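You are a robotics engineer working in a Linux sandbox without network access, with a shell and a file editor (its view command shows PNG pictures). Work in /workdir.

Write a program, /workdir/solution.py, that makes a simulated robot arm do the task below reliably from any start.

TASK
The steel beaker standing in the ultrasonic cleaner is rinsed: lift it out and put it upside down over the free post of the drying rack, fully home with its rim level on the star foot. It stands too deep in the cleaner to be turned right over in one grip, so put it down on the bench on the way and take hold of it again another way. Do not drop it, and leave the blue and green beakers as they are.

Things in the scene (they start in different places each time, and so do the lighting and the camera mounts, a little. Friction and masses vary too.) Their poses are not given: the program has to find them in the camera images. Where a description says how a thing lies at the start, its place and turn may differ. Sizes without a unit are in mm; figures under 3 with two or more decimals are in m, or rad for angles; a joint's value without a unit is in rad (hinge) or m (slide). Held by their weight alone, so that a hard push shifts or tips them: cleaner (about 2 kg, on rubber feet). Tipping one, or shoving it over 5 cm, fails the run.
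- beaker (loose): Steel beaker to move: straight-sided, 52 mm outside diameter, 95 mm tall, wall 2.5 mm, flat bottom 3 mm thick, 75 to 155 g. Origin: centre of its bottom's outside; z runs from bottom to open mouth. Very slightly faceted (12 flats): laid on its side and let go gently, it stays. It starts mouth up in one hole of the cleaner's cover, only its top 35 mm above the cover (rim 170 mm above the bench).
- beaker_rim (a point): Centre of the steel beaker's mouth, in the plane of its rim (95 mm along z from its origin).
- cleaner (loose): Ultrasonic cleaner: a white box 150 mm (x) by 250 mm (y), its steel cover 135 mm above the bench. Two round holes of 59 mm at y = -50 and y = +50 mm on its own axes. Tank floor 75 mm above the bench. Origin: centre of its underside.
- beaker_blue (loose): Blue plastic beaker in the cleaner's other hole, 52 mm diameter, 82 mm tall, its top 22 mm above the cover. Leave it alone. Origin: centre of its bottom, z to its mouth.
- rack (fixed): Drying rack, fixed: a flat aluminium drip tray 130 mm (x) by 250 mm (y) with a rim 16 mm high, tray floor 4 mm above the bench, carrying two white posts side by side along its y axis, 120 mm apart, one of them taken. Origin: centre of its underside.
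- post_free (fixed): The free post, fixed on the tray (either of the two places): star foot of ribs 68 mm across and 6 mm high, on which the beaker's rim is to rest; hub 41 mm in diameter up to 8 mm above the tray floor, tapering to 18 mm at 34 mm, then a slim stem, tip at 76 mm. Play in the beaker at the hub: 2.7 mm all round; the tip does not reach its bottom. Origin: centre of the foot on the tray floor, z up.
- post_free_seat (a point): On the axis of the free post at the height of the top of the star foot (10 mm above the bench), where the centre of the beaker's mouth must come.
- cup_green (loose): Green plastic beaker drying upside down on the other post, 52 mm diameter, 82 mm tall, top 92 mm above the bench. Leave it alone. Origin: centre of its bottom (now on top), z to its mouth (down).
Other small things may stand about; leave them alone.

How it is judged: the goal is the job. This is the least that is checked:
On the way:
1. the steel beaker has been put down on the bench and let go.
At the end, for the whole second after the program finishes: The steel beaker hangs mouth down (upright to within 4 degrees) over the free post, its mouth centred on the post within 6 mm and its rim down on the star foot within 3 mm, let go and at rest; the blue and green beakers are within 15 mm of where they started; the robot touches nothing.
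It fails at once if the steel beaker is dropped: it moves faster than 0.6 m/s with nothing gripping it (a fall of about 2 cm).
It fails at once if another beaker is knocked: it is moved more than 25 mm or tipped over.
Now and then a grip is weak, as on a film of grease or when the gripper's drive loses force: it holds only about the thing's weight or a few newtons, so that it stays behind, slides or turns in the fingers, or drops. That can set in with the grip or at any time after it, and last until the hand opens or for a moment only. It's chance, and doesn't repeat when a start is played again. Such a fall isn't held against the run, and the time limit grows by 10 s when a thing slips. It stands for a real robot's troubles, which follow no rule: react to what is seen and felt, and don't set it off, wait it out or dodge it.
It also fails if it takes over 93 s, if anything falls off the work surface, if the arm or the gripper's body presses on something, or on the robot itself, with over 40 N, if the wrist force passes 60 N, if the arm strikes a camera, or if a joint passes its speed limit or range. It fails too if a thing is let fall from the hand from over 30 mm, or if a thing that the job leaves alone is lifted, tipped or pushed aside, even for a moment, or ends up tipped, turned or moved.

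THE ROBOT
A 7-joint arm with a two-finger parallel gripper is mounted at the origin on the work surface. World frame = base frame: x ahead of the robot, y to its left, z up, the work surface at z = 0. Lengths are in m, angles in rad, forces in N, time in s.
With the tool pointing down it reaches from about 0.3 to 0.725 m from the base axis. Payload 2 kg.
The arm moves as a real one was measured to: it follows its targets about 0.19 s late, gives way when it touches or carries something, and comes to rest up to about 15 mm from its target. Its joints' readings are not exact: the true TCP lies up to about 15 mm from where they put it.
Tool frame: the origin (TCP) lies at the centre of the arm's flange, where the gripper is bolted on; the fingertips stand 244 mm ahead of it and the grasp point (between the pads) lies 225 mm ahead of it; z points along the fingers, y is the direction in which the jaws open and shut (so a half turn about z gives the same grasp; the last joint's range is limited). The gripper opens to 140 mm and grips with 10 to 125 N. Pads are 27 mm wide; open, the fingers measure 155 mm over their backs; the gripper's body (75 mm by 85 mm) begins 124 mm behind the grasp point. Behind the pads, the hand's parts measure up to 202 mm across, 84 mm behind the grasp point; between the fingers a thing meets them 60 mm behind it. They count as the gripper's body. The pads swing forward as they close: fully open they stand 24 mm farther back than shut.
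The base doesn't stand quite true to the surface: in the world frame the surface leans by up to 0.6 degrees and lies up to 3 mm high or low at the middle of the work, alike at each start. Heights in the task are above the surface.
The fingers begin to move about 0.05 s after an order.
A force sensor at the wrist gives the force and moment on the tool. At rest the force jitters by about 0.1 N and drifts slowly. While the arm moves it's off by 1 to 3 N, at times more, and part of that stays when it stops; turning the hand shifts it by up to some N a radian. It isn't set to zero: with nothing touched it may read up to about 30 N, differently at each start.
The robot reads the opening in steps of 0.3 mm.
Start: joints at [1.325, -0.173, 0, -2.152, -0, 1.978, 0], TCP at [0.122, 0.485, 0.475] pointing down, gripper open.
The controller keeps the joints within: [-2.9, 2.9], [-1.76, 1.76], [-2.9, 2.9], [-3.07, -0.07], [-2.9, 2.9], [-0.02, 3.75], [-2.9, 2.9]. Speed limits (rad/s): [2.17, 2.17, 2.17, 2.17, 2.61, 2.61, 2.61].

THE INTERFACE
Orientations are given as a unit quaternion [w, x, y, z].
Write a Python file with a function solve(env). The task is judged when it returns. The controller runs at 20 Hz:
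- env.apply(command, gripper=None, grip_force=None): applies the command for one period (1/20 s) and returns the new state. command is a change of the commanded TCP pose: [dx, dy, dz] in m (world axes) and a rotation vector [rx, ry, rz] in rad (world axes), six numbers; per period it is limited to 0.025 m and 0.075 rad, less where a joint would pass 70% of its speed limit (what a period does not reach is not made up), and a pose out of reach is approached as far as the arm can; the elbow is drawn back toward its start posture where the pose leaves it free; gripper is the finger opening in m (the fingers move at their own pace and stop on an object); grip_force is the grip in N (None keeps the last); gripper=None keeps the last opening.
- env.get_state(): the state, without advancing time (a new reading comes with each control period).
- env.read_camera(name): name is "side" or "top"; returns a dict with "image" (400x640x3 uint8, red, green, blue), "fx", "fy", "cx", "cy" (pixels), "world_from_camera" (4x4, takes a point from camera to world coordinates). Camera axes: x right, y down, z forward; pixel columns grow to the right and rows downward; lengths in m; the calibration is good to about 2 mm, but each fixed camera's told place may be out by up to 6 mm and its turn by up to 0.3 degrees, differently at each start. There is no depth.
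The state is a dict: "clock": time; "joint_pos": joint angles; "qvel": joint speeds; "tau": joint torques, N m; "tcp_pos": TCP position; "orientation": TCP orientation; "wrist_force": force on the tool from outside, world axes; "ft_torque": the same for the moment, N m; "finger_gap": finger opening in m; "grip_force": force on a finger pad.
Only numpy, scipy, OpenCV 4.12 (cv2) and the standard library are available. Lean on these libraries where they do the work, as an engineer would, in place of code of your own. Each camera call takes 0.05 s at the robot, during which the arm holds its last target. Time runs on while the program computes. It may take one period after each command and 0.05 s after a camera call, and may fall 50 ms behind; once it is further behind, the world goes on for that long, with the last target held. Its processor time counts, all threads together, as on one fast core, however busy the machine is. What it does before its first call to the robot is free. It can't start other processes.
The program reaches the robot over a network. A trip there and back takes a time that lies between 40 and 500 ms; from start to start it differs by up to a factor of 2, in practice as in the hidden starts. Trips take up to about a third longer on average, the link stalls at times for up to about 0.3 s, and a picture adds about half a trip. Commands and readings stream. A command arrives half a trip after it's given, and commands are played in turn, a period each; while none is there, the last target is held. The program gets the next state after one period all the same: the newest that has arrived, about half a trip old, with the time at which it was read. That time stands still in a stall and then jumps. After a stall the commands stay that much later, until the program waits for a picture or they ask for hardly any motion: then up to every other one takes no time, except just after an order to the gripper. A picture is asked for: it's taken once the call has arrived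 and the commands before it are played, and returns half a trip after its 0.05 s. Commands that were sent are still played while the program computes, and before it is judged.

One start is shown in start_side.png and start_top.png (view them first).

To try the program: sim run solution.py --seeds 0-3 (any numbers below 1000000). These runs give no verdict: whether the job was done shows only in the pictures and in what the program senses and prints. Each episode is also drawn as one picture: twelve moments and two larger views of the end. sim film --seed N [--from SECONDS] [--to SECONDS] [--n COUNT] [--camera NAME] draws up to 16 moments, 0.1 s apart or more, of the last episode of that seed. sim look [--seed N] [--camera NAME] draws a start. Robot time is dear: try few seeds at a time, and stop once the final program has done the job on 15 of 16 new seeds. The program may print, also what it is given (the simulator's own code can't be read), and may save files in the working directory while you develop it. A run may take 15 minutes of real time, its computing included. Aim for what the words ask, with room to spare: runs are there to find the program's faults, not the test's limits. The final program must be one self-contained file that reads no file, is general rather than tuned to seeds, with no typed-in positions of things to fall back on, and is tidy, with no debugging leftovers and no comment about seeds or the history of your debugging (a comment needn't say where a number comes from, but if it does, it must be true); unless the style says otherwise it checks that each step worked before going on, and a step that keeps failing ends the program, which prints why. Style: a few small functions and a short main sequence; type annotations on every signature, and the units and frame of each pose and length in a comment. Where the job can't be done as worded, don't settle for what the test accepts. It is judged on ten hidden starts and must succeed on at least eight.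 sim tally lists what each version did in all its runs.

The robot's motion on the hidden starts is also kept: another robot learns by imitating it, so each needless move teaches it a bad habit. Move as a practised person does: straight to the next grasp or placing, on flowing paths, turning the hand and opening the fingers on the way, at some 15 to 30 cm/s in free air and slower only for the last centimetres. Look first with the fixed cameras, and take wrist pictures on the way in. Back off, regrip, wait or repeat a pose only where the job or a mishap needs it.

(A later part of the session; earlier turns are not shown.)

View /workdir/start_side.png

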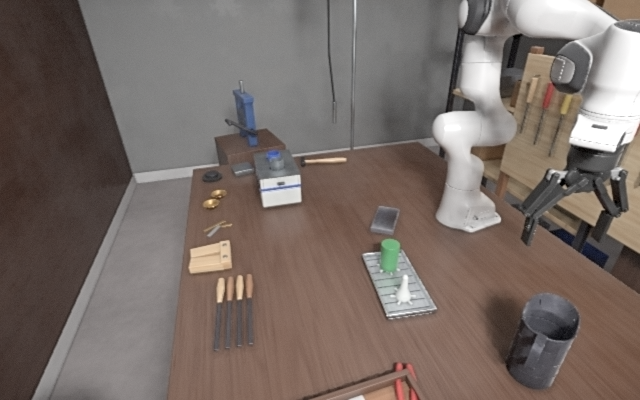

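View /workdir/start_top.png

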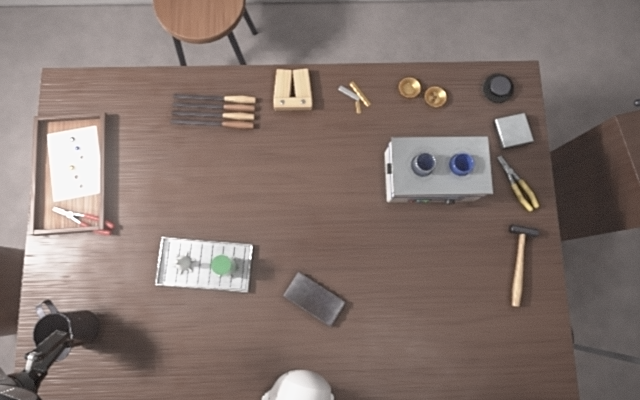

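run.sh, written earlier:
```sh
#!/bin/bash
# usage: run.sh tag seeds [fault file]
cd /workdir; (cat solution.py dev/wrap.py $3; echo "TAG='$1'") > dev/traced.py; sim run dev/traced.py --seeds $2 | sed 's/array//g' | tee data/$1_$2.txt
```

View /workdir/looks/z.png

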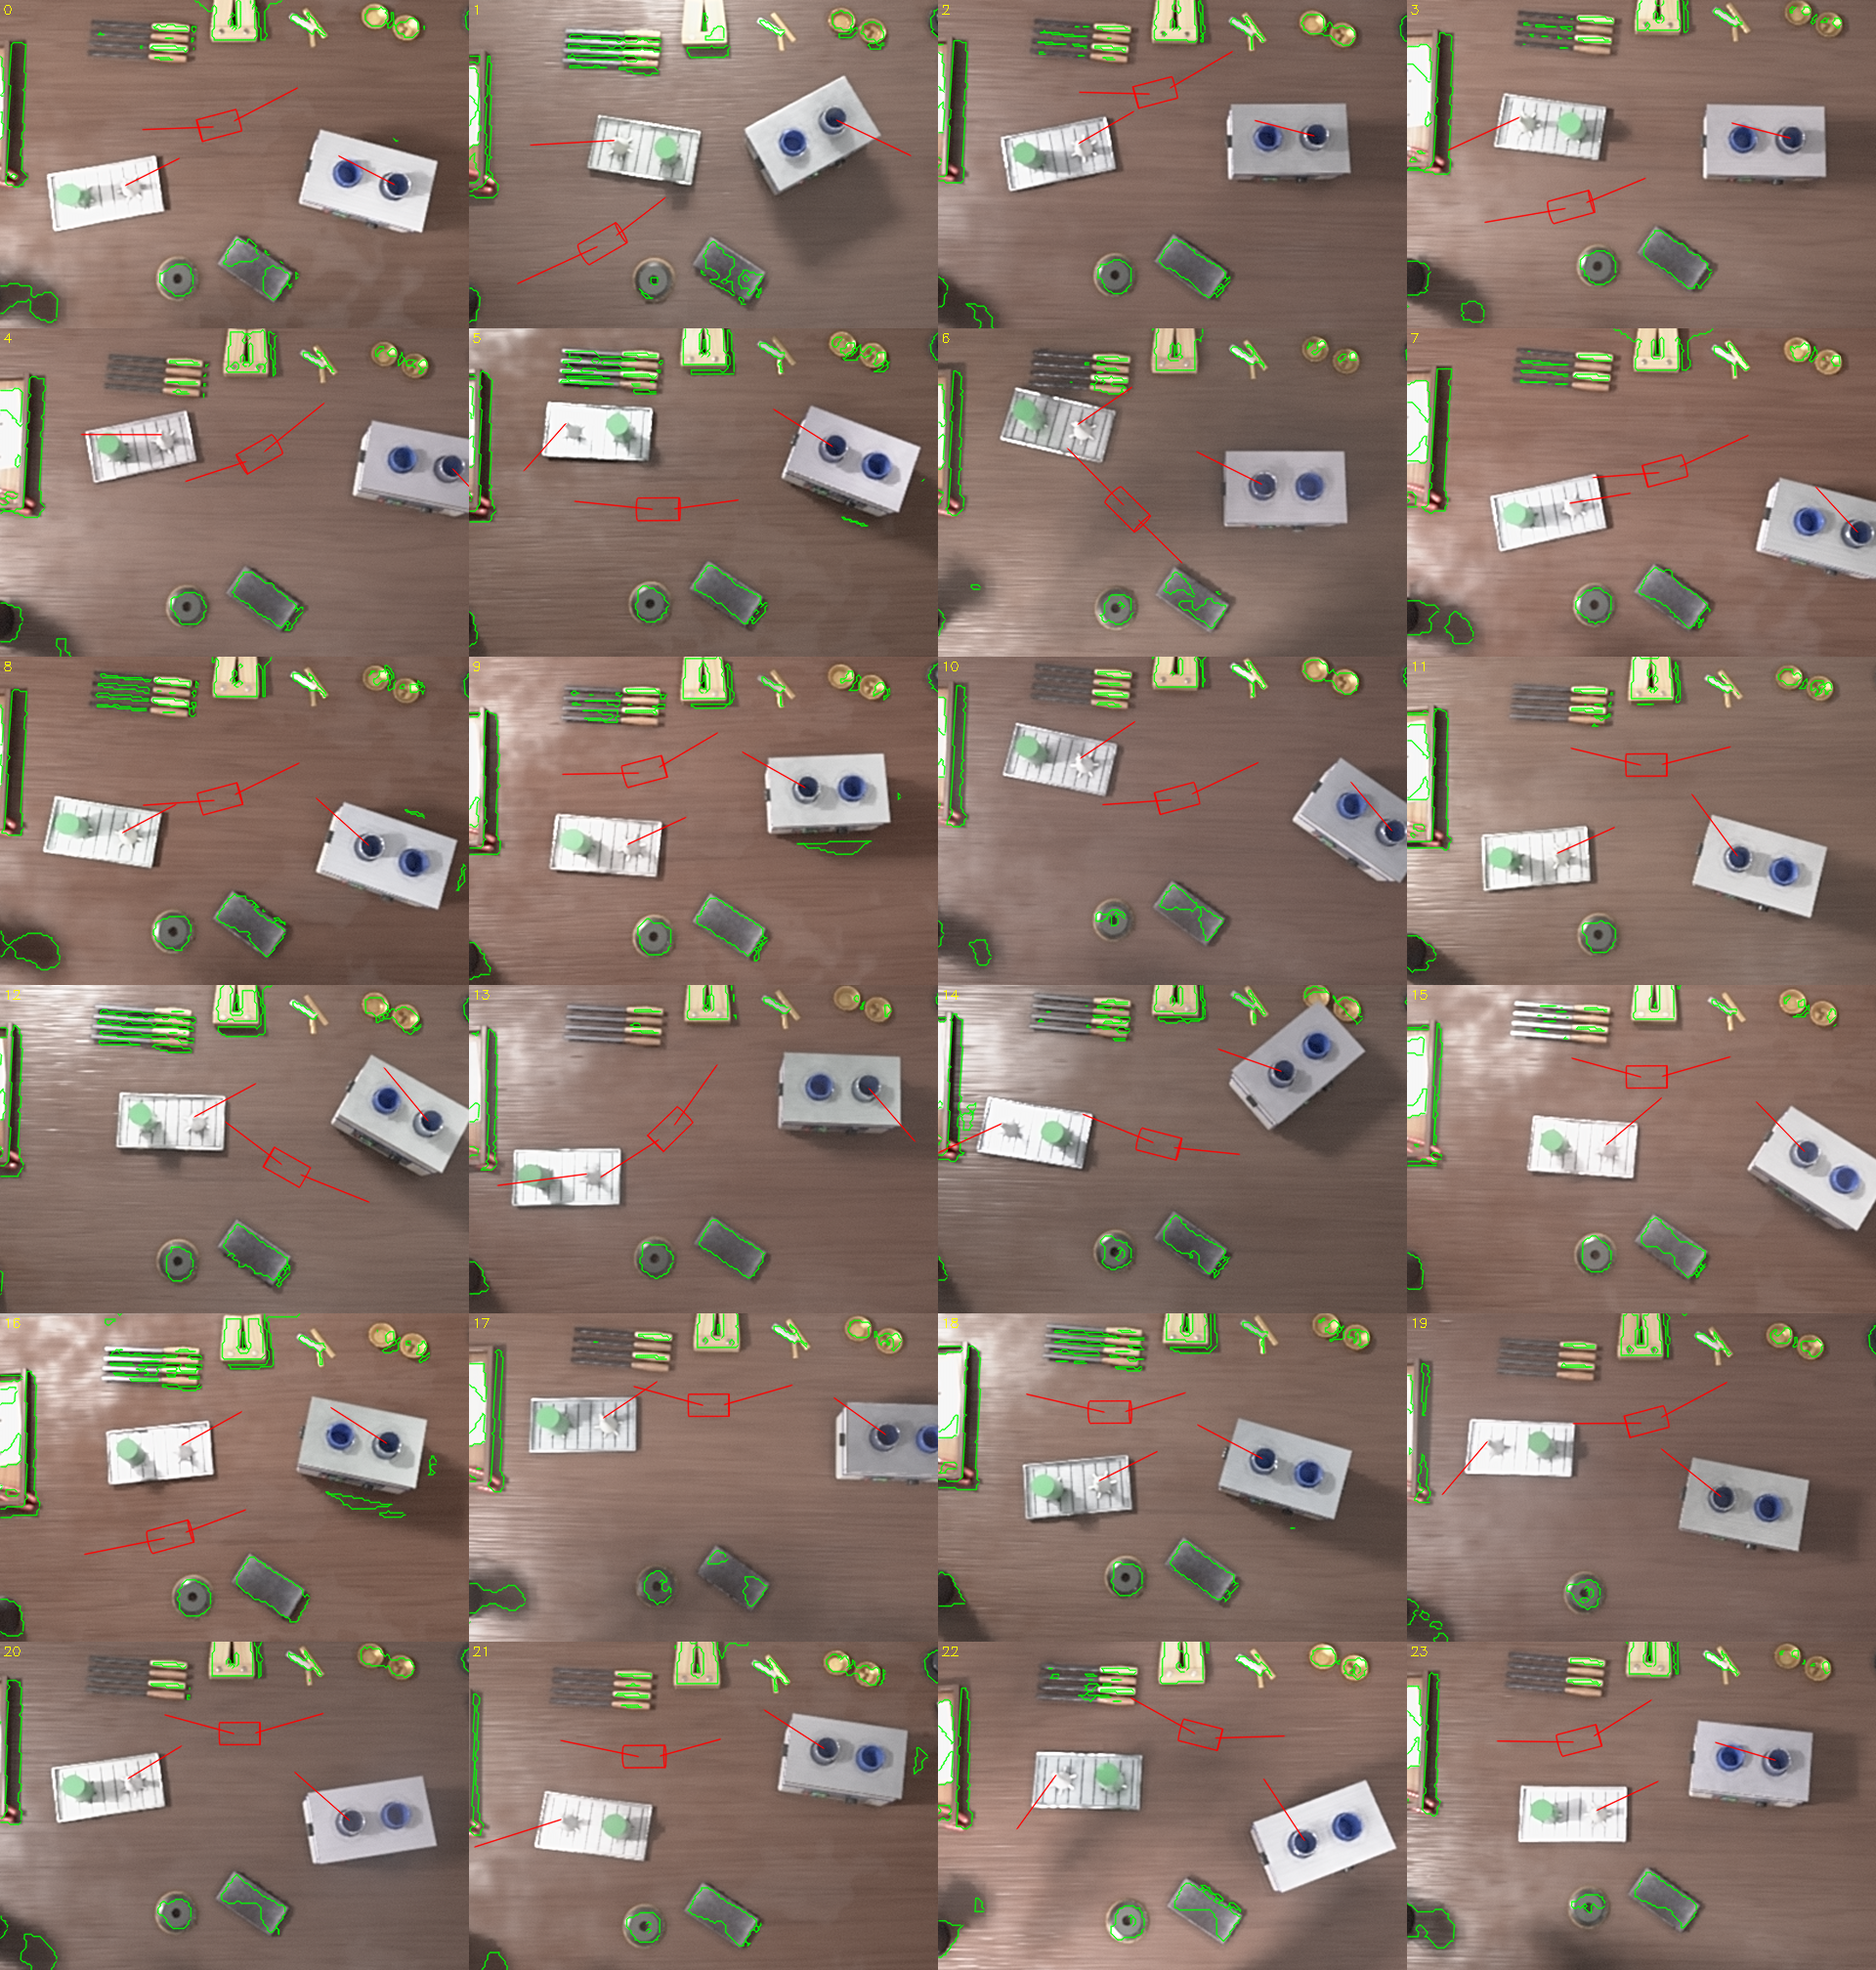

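```bash
cd /workdir; sed -i 's/odd\[..., 1\]) > 0.4)/odd[..., 1]) > 0.3)/' solution.py
cat > dev/show.py <<'E'
import sys;sys.path.insert(0,'.')
from solution import *;from viz import *;from plot import plot;import pickle,re
names=[]
for a in sys.argv[1:]:names+=re.findall(r'saved (\S+)',open(a).read()) if a.endswith('txt') else [a]
o=[]
for name in names:
    r=pickle.load(open(f'data/{name}.pkl','rb'));row=[]
    for i,(kind,n,k,p,a,g,q) in enumerate(r['ev']):
        if kind=='b' and any(e[0]=='b' and e[1]==n and e[-1]>q for e in r['ev']):continue
        for cam,d,st in r['shots'][n-k:n]:
            v=View(d,r['shift'] if cam=='side' else 0.)
            if kind=='f':L=[cv2.convexHull(v.project(p+b@a.T).astype(np.float32))[:,0] for b in finger_boxes(g)[[0,4,5,9]]];L=[np.r_[l,l[:1]] for l in L]
            else:L=cylinder(Beaker(p[None],a[None]),v.eye)
            row.append(crop(v,p,L,(70,70),3,f"{name[-3:]} {st['clock']:.1f} q{q:.2f}"))
    o+=row+[row[0]*0]*(-len(row)%9) if len(names)<5 and 0 else row
sheet(o,9,'looks/z.png')
log=r['log'];t=np.array([l[3]['clock'] for l in log]);S=lambda k:np.array([l[3][k] for l in log])
Rm=Rotation.from_quat(S('orientation'),scalar_first=True);Gm=S('tcp_pos')+Rm.apply([0,0,.225]);G=np.array([l[0] for l in log]);i=np.maximum(np.arange(len(t))-LAG+1,0)
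rv=(Rm*Rotation.from_matrix([l[1] for l in log])[i].inv()).as_rotvec(degrees=True);F=S('wrist_force');M=S('ft_torque')
plot(t,[('G',Gm),('speed',np.linalg.norm(np.gradient(Gm,axis=0),axis=1)*20),('err mm',1e3*(Gm-G[i]).clip(-.025,.025)),('trim',[1e3*l[2][:3] for l in log]),('rot',rv.clip(-4,4)),('F',F-F[0]),('M',M-M[0]),('gap/force',np.c_[S('finger_gap')*1e3,S('grip_force')])],'looks/p.png',W=1500,H=150)
E
dev/run.sh a 0-1; python dev/show.py data/a_0-1.txt
```

```text
seed 0: ran (25.69 s, 0.43 s of it while the program computed)
  peaks (forces smoothed over 0.04 s; joint_speed as a share of its limit): {'wrist_N': 12.49, 'joint_speed': 0.55}
  printed:
      0.4 hole [ 0.431 -0.338  0.075] seat [0.444 0.239 0.01 ] side [ 2.1 -9.7 -4.5] 0.58
      4.3 fingers [-5.2 17.3  0. ] 0.28
      5.5 touch_down True err [-1.  -1.4  5.3] [0.1 0.9 0.5] off [-5.2 17.3  0. ]
      6.3 held [24.   0.  24.6] [-0.718 -0.    -0.696] gap 49.6 off [-4.6 15.8 -5.3] q [-0.1  0.1 -0.3 -2.3 -1.   2.1 -1. ]
      6.4 choose_bench_placing (([0.589, 0.035, 0.026]), ([ 0.259, -0.966, -0.   ]), ([0.966, 0.259, 0.   ])) 0.06
     10.0   fit [0.597 0.023 0.092] [ 2.9 -7.3 10.4] [-2.] 0.38
     10.1   fit [0.596 0.023 0.093] [ 2.5 -7.4 12. ] [-3.4] 0.4
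     12.0 touch_down True err [ 2.5  2.1 -7.2] [ 0.7 -0.2 -0.5] off [-3.8 16.1 -5.3]
     12.7   fit [0.596 0.038 0.026] [7.2 2.5 0. ] [-0.7] 0.49
     15.1 fingers [  0.7 -16.8   0. ] 0.3
     16.6 touch_down True err [ 0.4 -3.9 -4.9] [-1.4 -0.  -0.3] off [-3.1 -0.7 -5.3]
     17.5 held [-12.1  -0.    6. ] [-0.695  0.     0.719] gap 49.9 off [-4.2 -1.1 -0.3] q [ 0.6  0.6 -0.2 -1.9 -0.8  2.1 -0.8]
     17.5 choose_post_placing (([0.444, 0.239, 0.058]), ([-0., -0., -1.]), ([0.966, 0.259, 0.   ])) 0.01
     20.3   fit [0.453 0.246 0.148] [ 5.8  8.5 -2.5] [1.] 0.27
     20.4   fit [0.453 0.246 0.148] [ 5.7  8.5 -2.6] [1.2] 0.28
     22.6 slide_home True err [ 0.4  0.  -6.8] [ 0.2 -0.1 -0.3] off [ 3.3  0.9 -0.4]
     24.3   fit [0.444 0.242 0.057] [ 0.7  2.7 -0.1] [0.1] 0.26
    The beaker hangs on the post.
    saved a_7616
seed 1: ran (28.88 s, 0.36 s of it while the program computed)
  peaks (forces smoothed over 0.04 s; joint_speed as a share of its limit): {'wrist_N': 14.54, 'joint_speed': 0.52}
  printed:
      0.4 hole [ 0.565 -0.269  0.075] seat [0.546 0.216 0.01 ] side [-7.2 -4.  -4.8] 0.57
      4.2 fingers [-11.8  22.4   0. ] 0.27
      5.7 touch_down True err [-0.7  2.3 -0.2] [ 0.9 -0.   0.8] off [-11.8  22.4   0. ]
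      6.5 held [-22.2   0.   25.8] [ 0.712 -0.    -0.702] gap 49.0 off [-11.8  22.4   0.2] q [ 1.3 -0.9 -1.9 -1.9 -0.1  2.3 -1.5]
      6.6 choose_bench_placing (([0.298, 0.251, 0.026]), ([ 0.866, -0.5  ,  0.   ]), ([-0.5  , -0.866,  0.   ])) 0.07
     10.8   fit [0.304 0.232 0.094] [ 2.7 -8.1  8.5] [-3.1] 0.24
     10.9   fit [0.303 0.232 0.093] [ 1.8 -8.2  5.6] [-6.2] 0.25
     12.4 touch_down True err [-0.2  0.2  2.4] [-0.6  0.6 -0.5] off [-14.6  17.5   0.1]
     13.2   fit [0.298 0.25  0.026] [-0.5 -1.7  0.1] [-1.8] 0.28
     17.0 fingers [ 11.4 -12.6   0. ] 0.29
     18.4 touch_down True err [-1.6 -2.7 -2.8] [-0.2  0.3  0.4] off [-3.2  4.9  0.1]
     19.2 held [-12.9  -0.    6.5] [-0.699 -0.     0.716] gap 49.9 off [-3.2  4.3  3. ] q [ 1.1  0.1  0.1 -2.7 -1.1  2.2 -0.4]
     19.2 choose_post_placing (([0.546, 0.216, 0.058]), ([-0., -0., -1.]), ([-0.5  , -0.866,  0.   ])) 0.01
     23.5   fit [0.532 0.218 0.146] [-6.8  1.9 -5. ] [4.4] 0.35
     23.6   fit [0.532 0.218 0.147] [-7.1  1.9 -5. ] [4.6] 0.37
     25.8 slide_home True err [ 4.9  0.8 -1.3] [-0.2 -0.9  0.1] off [-4.   2.8  3. ]
     27.5   fit [0.548 0.217 0.057] [ 2.1  0.3 -0.1] [-0.2] 0.2
    The beaker hangs on the post.
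    saved a_90217
seed 0 drawn, picture: /workdir/pics/film_4_0.png
seed 1 drawn, picture: /workdir/pics/film_4_1.png
2 run
```

View /workdir/looks/z.png

View /workdir/looks/p.png

View /workdir/pics/film_4_1.png

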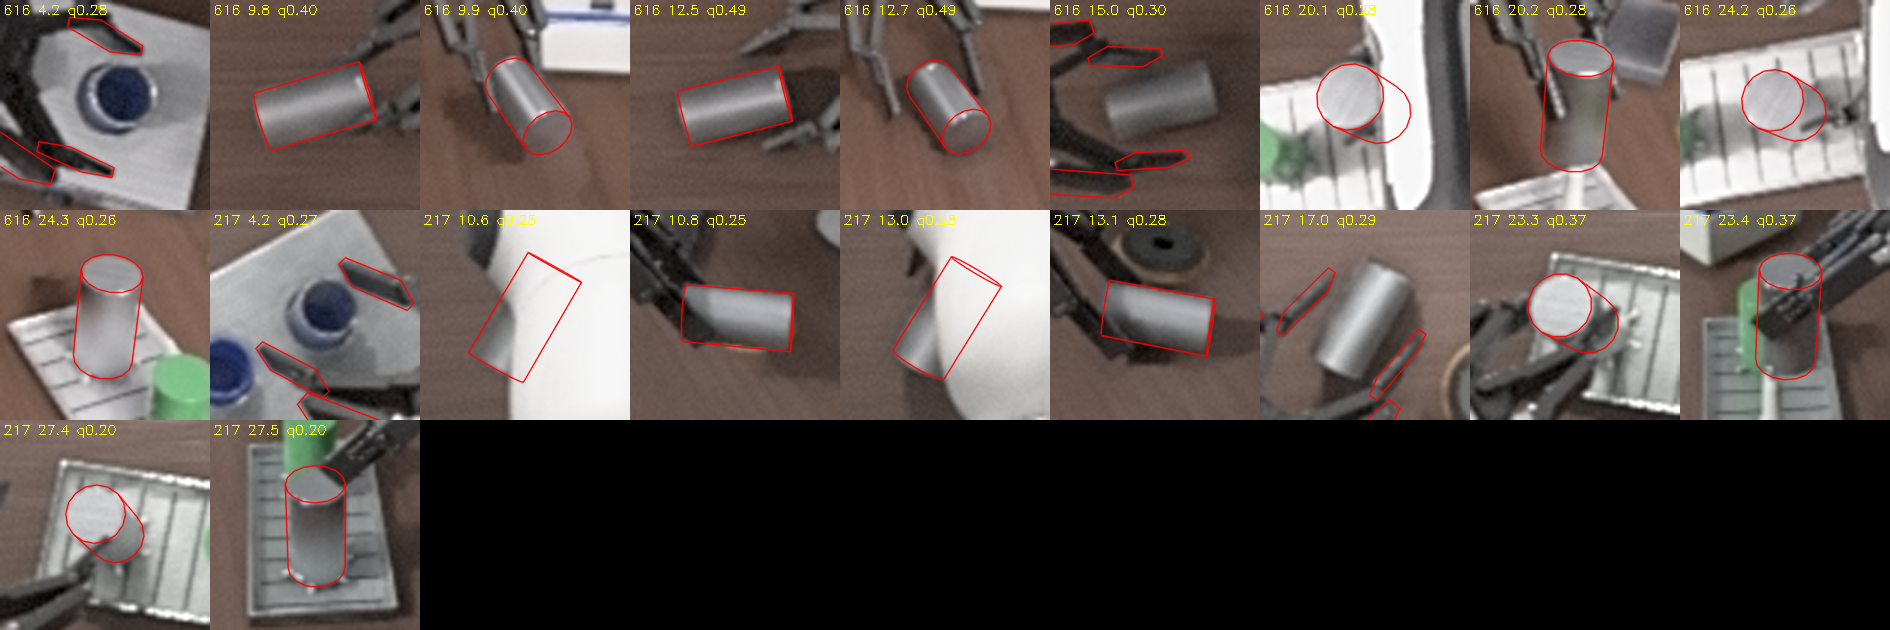

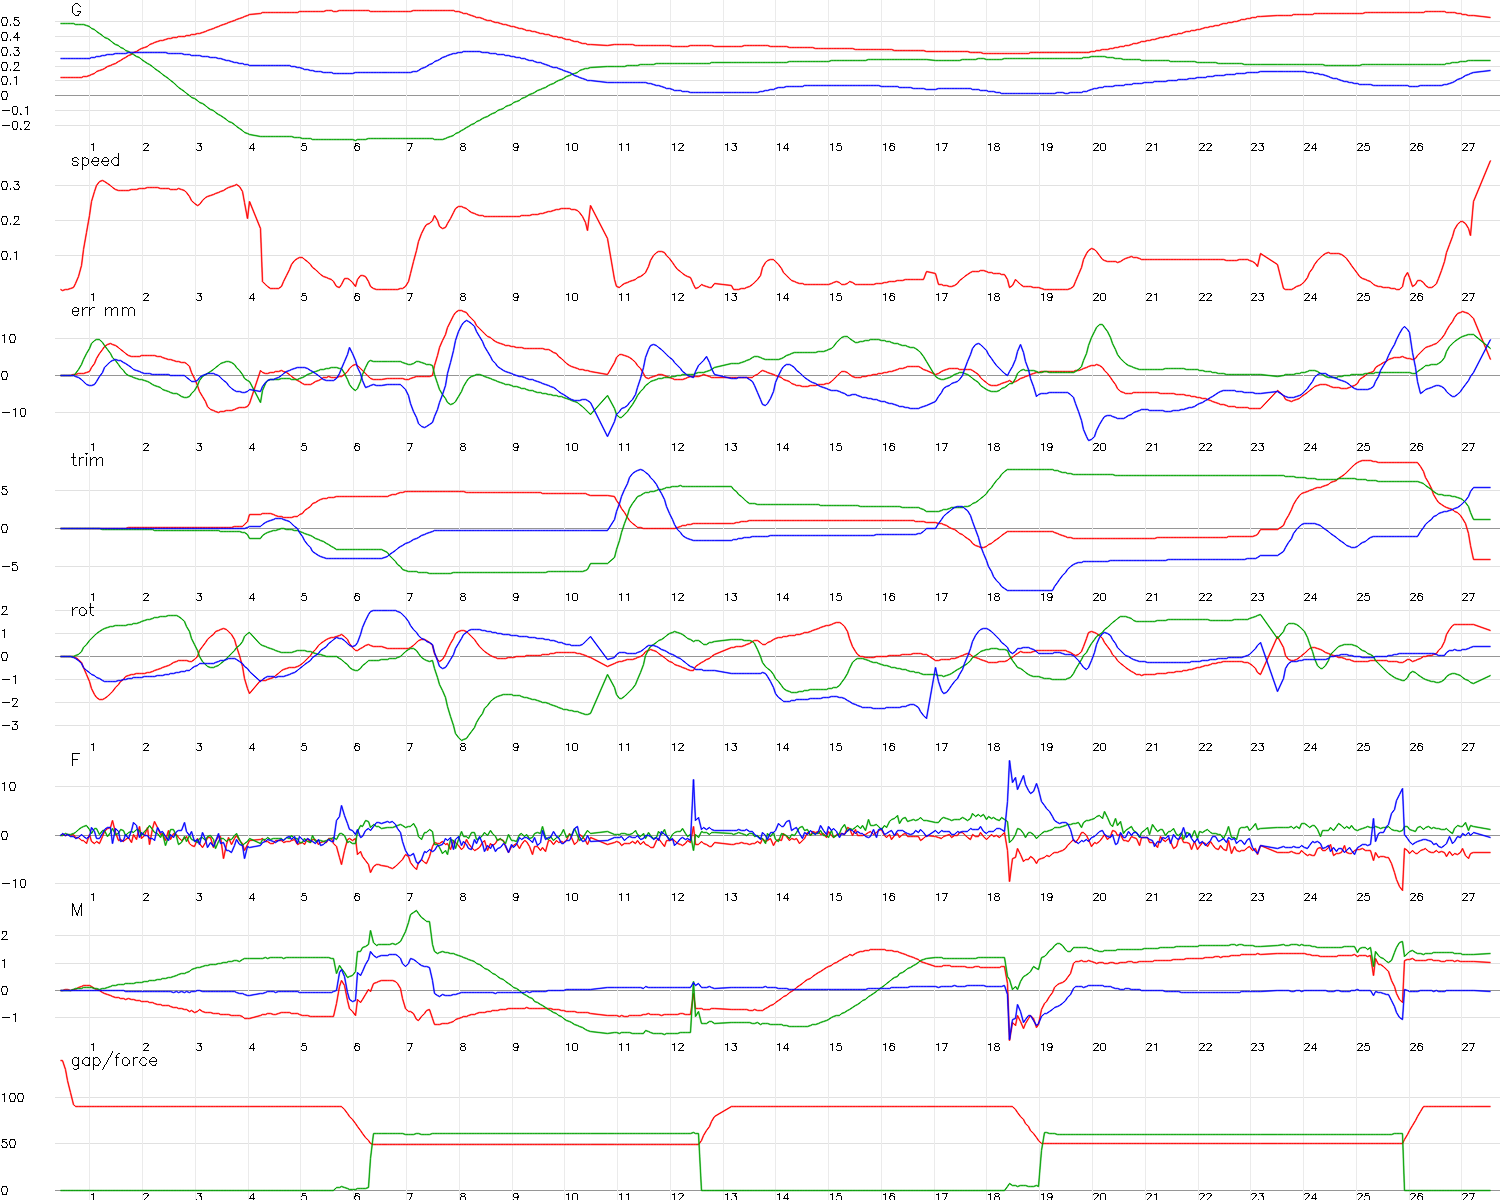

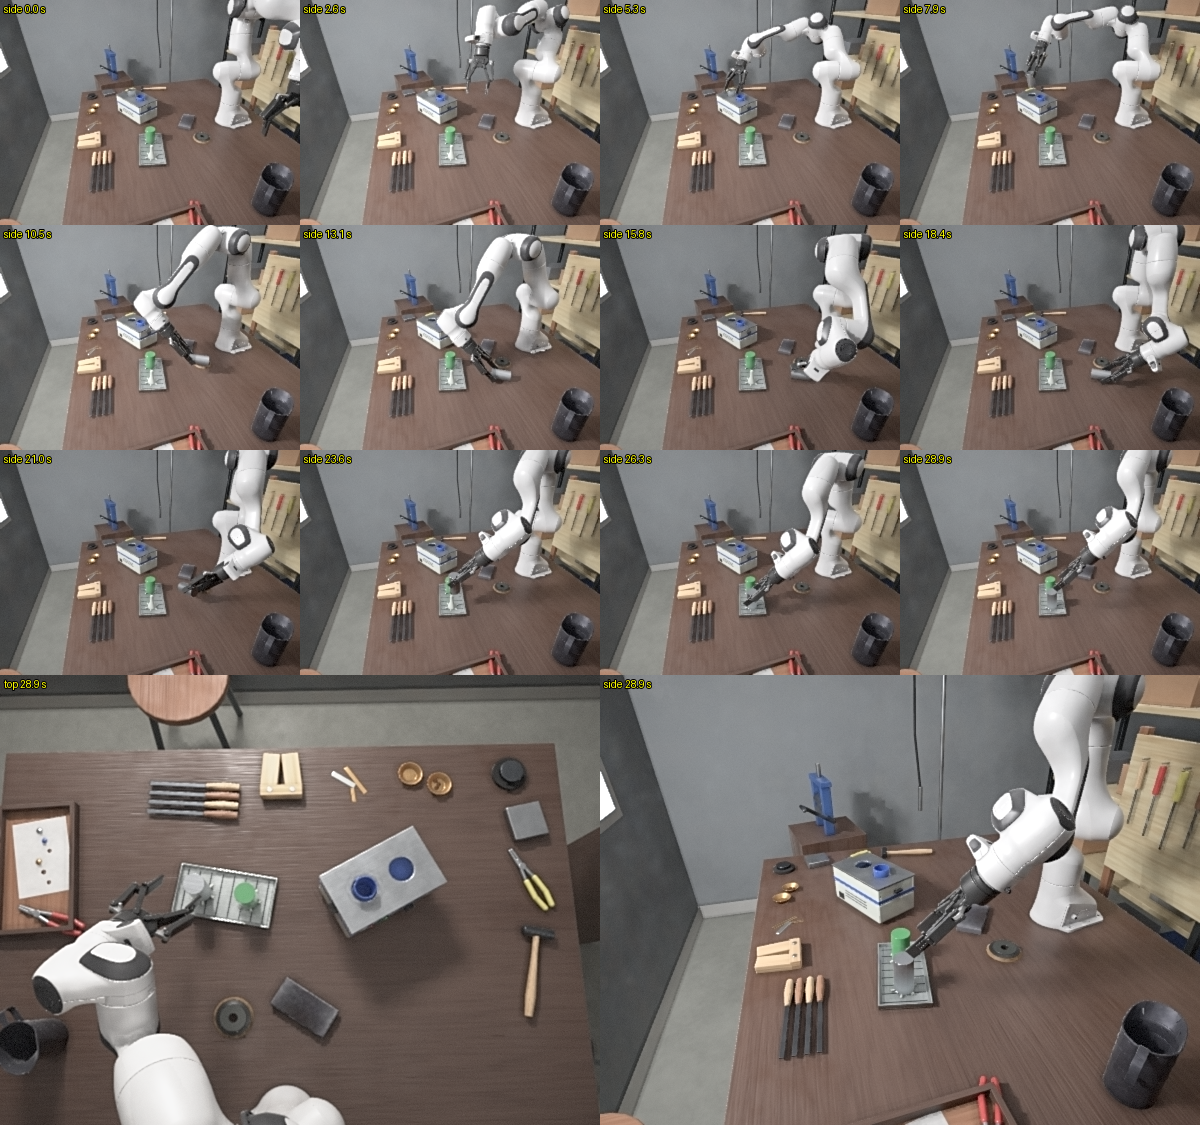

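```bash
cd /workdir; cat > dev/t3.py <<'E'
import sys;sys.path.insert(0,'dev')
import pickle;from kin import *;from plot import plot
np.set_printoptions(precision=3,suppress=True,linewidth=200)
S=[[s for g,R,s in pickle.load(open('data/p1.pkl','rb'))[0]]]+[[l[3] for l in pickle.load(open(f'data/{n}.pkl','rb'))['log']] for n in('a_7616','a_90217')]
X=[];Y=[];QQ=[]
for L in S:
    Q=np.array([s['joint_pos'] for s in L]);pn=np.array([1,0,-1,0,0,0,0])
    for i in range(5,len(Q)-5,2):
        n=np.linalg.svd(jac(frames(Q[i])))[2][-1];n*=np.sign(n@pn);pn=n
        Y.append(n@(Q[i+4]-Q[i-4])/8);X.append(n*(Q0-Q[i]));QQ.append(Q[i])
X=np.array(X);Y=np.array(Y);w=np.linalg.lstsq(X,Y)[0];print(w,Y.std(),(Y-X@w).std())
plot(np.arange(len(Y))/10,[('y,fit',np.c_[Y,X@w]*20),('x',X),('sum',X.sum(1)),('q',QQ)],'looks/p.png',W=1400,H=180)
E
python dev/t3.py
```

View /workdir/looks/p.png

```text
[-0.001  0.028  0.03  -0.045  0.034  0.042 -0.002] 0.004839900499519998 0.001605605025377639
```

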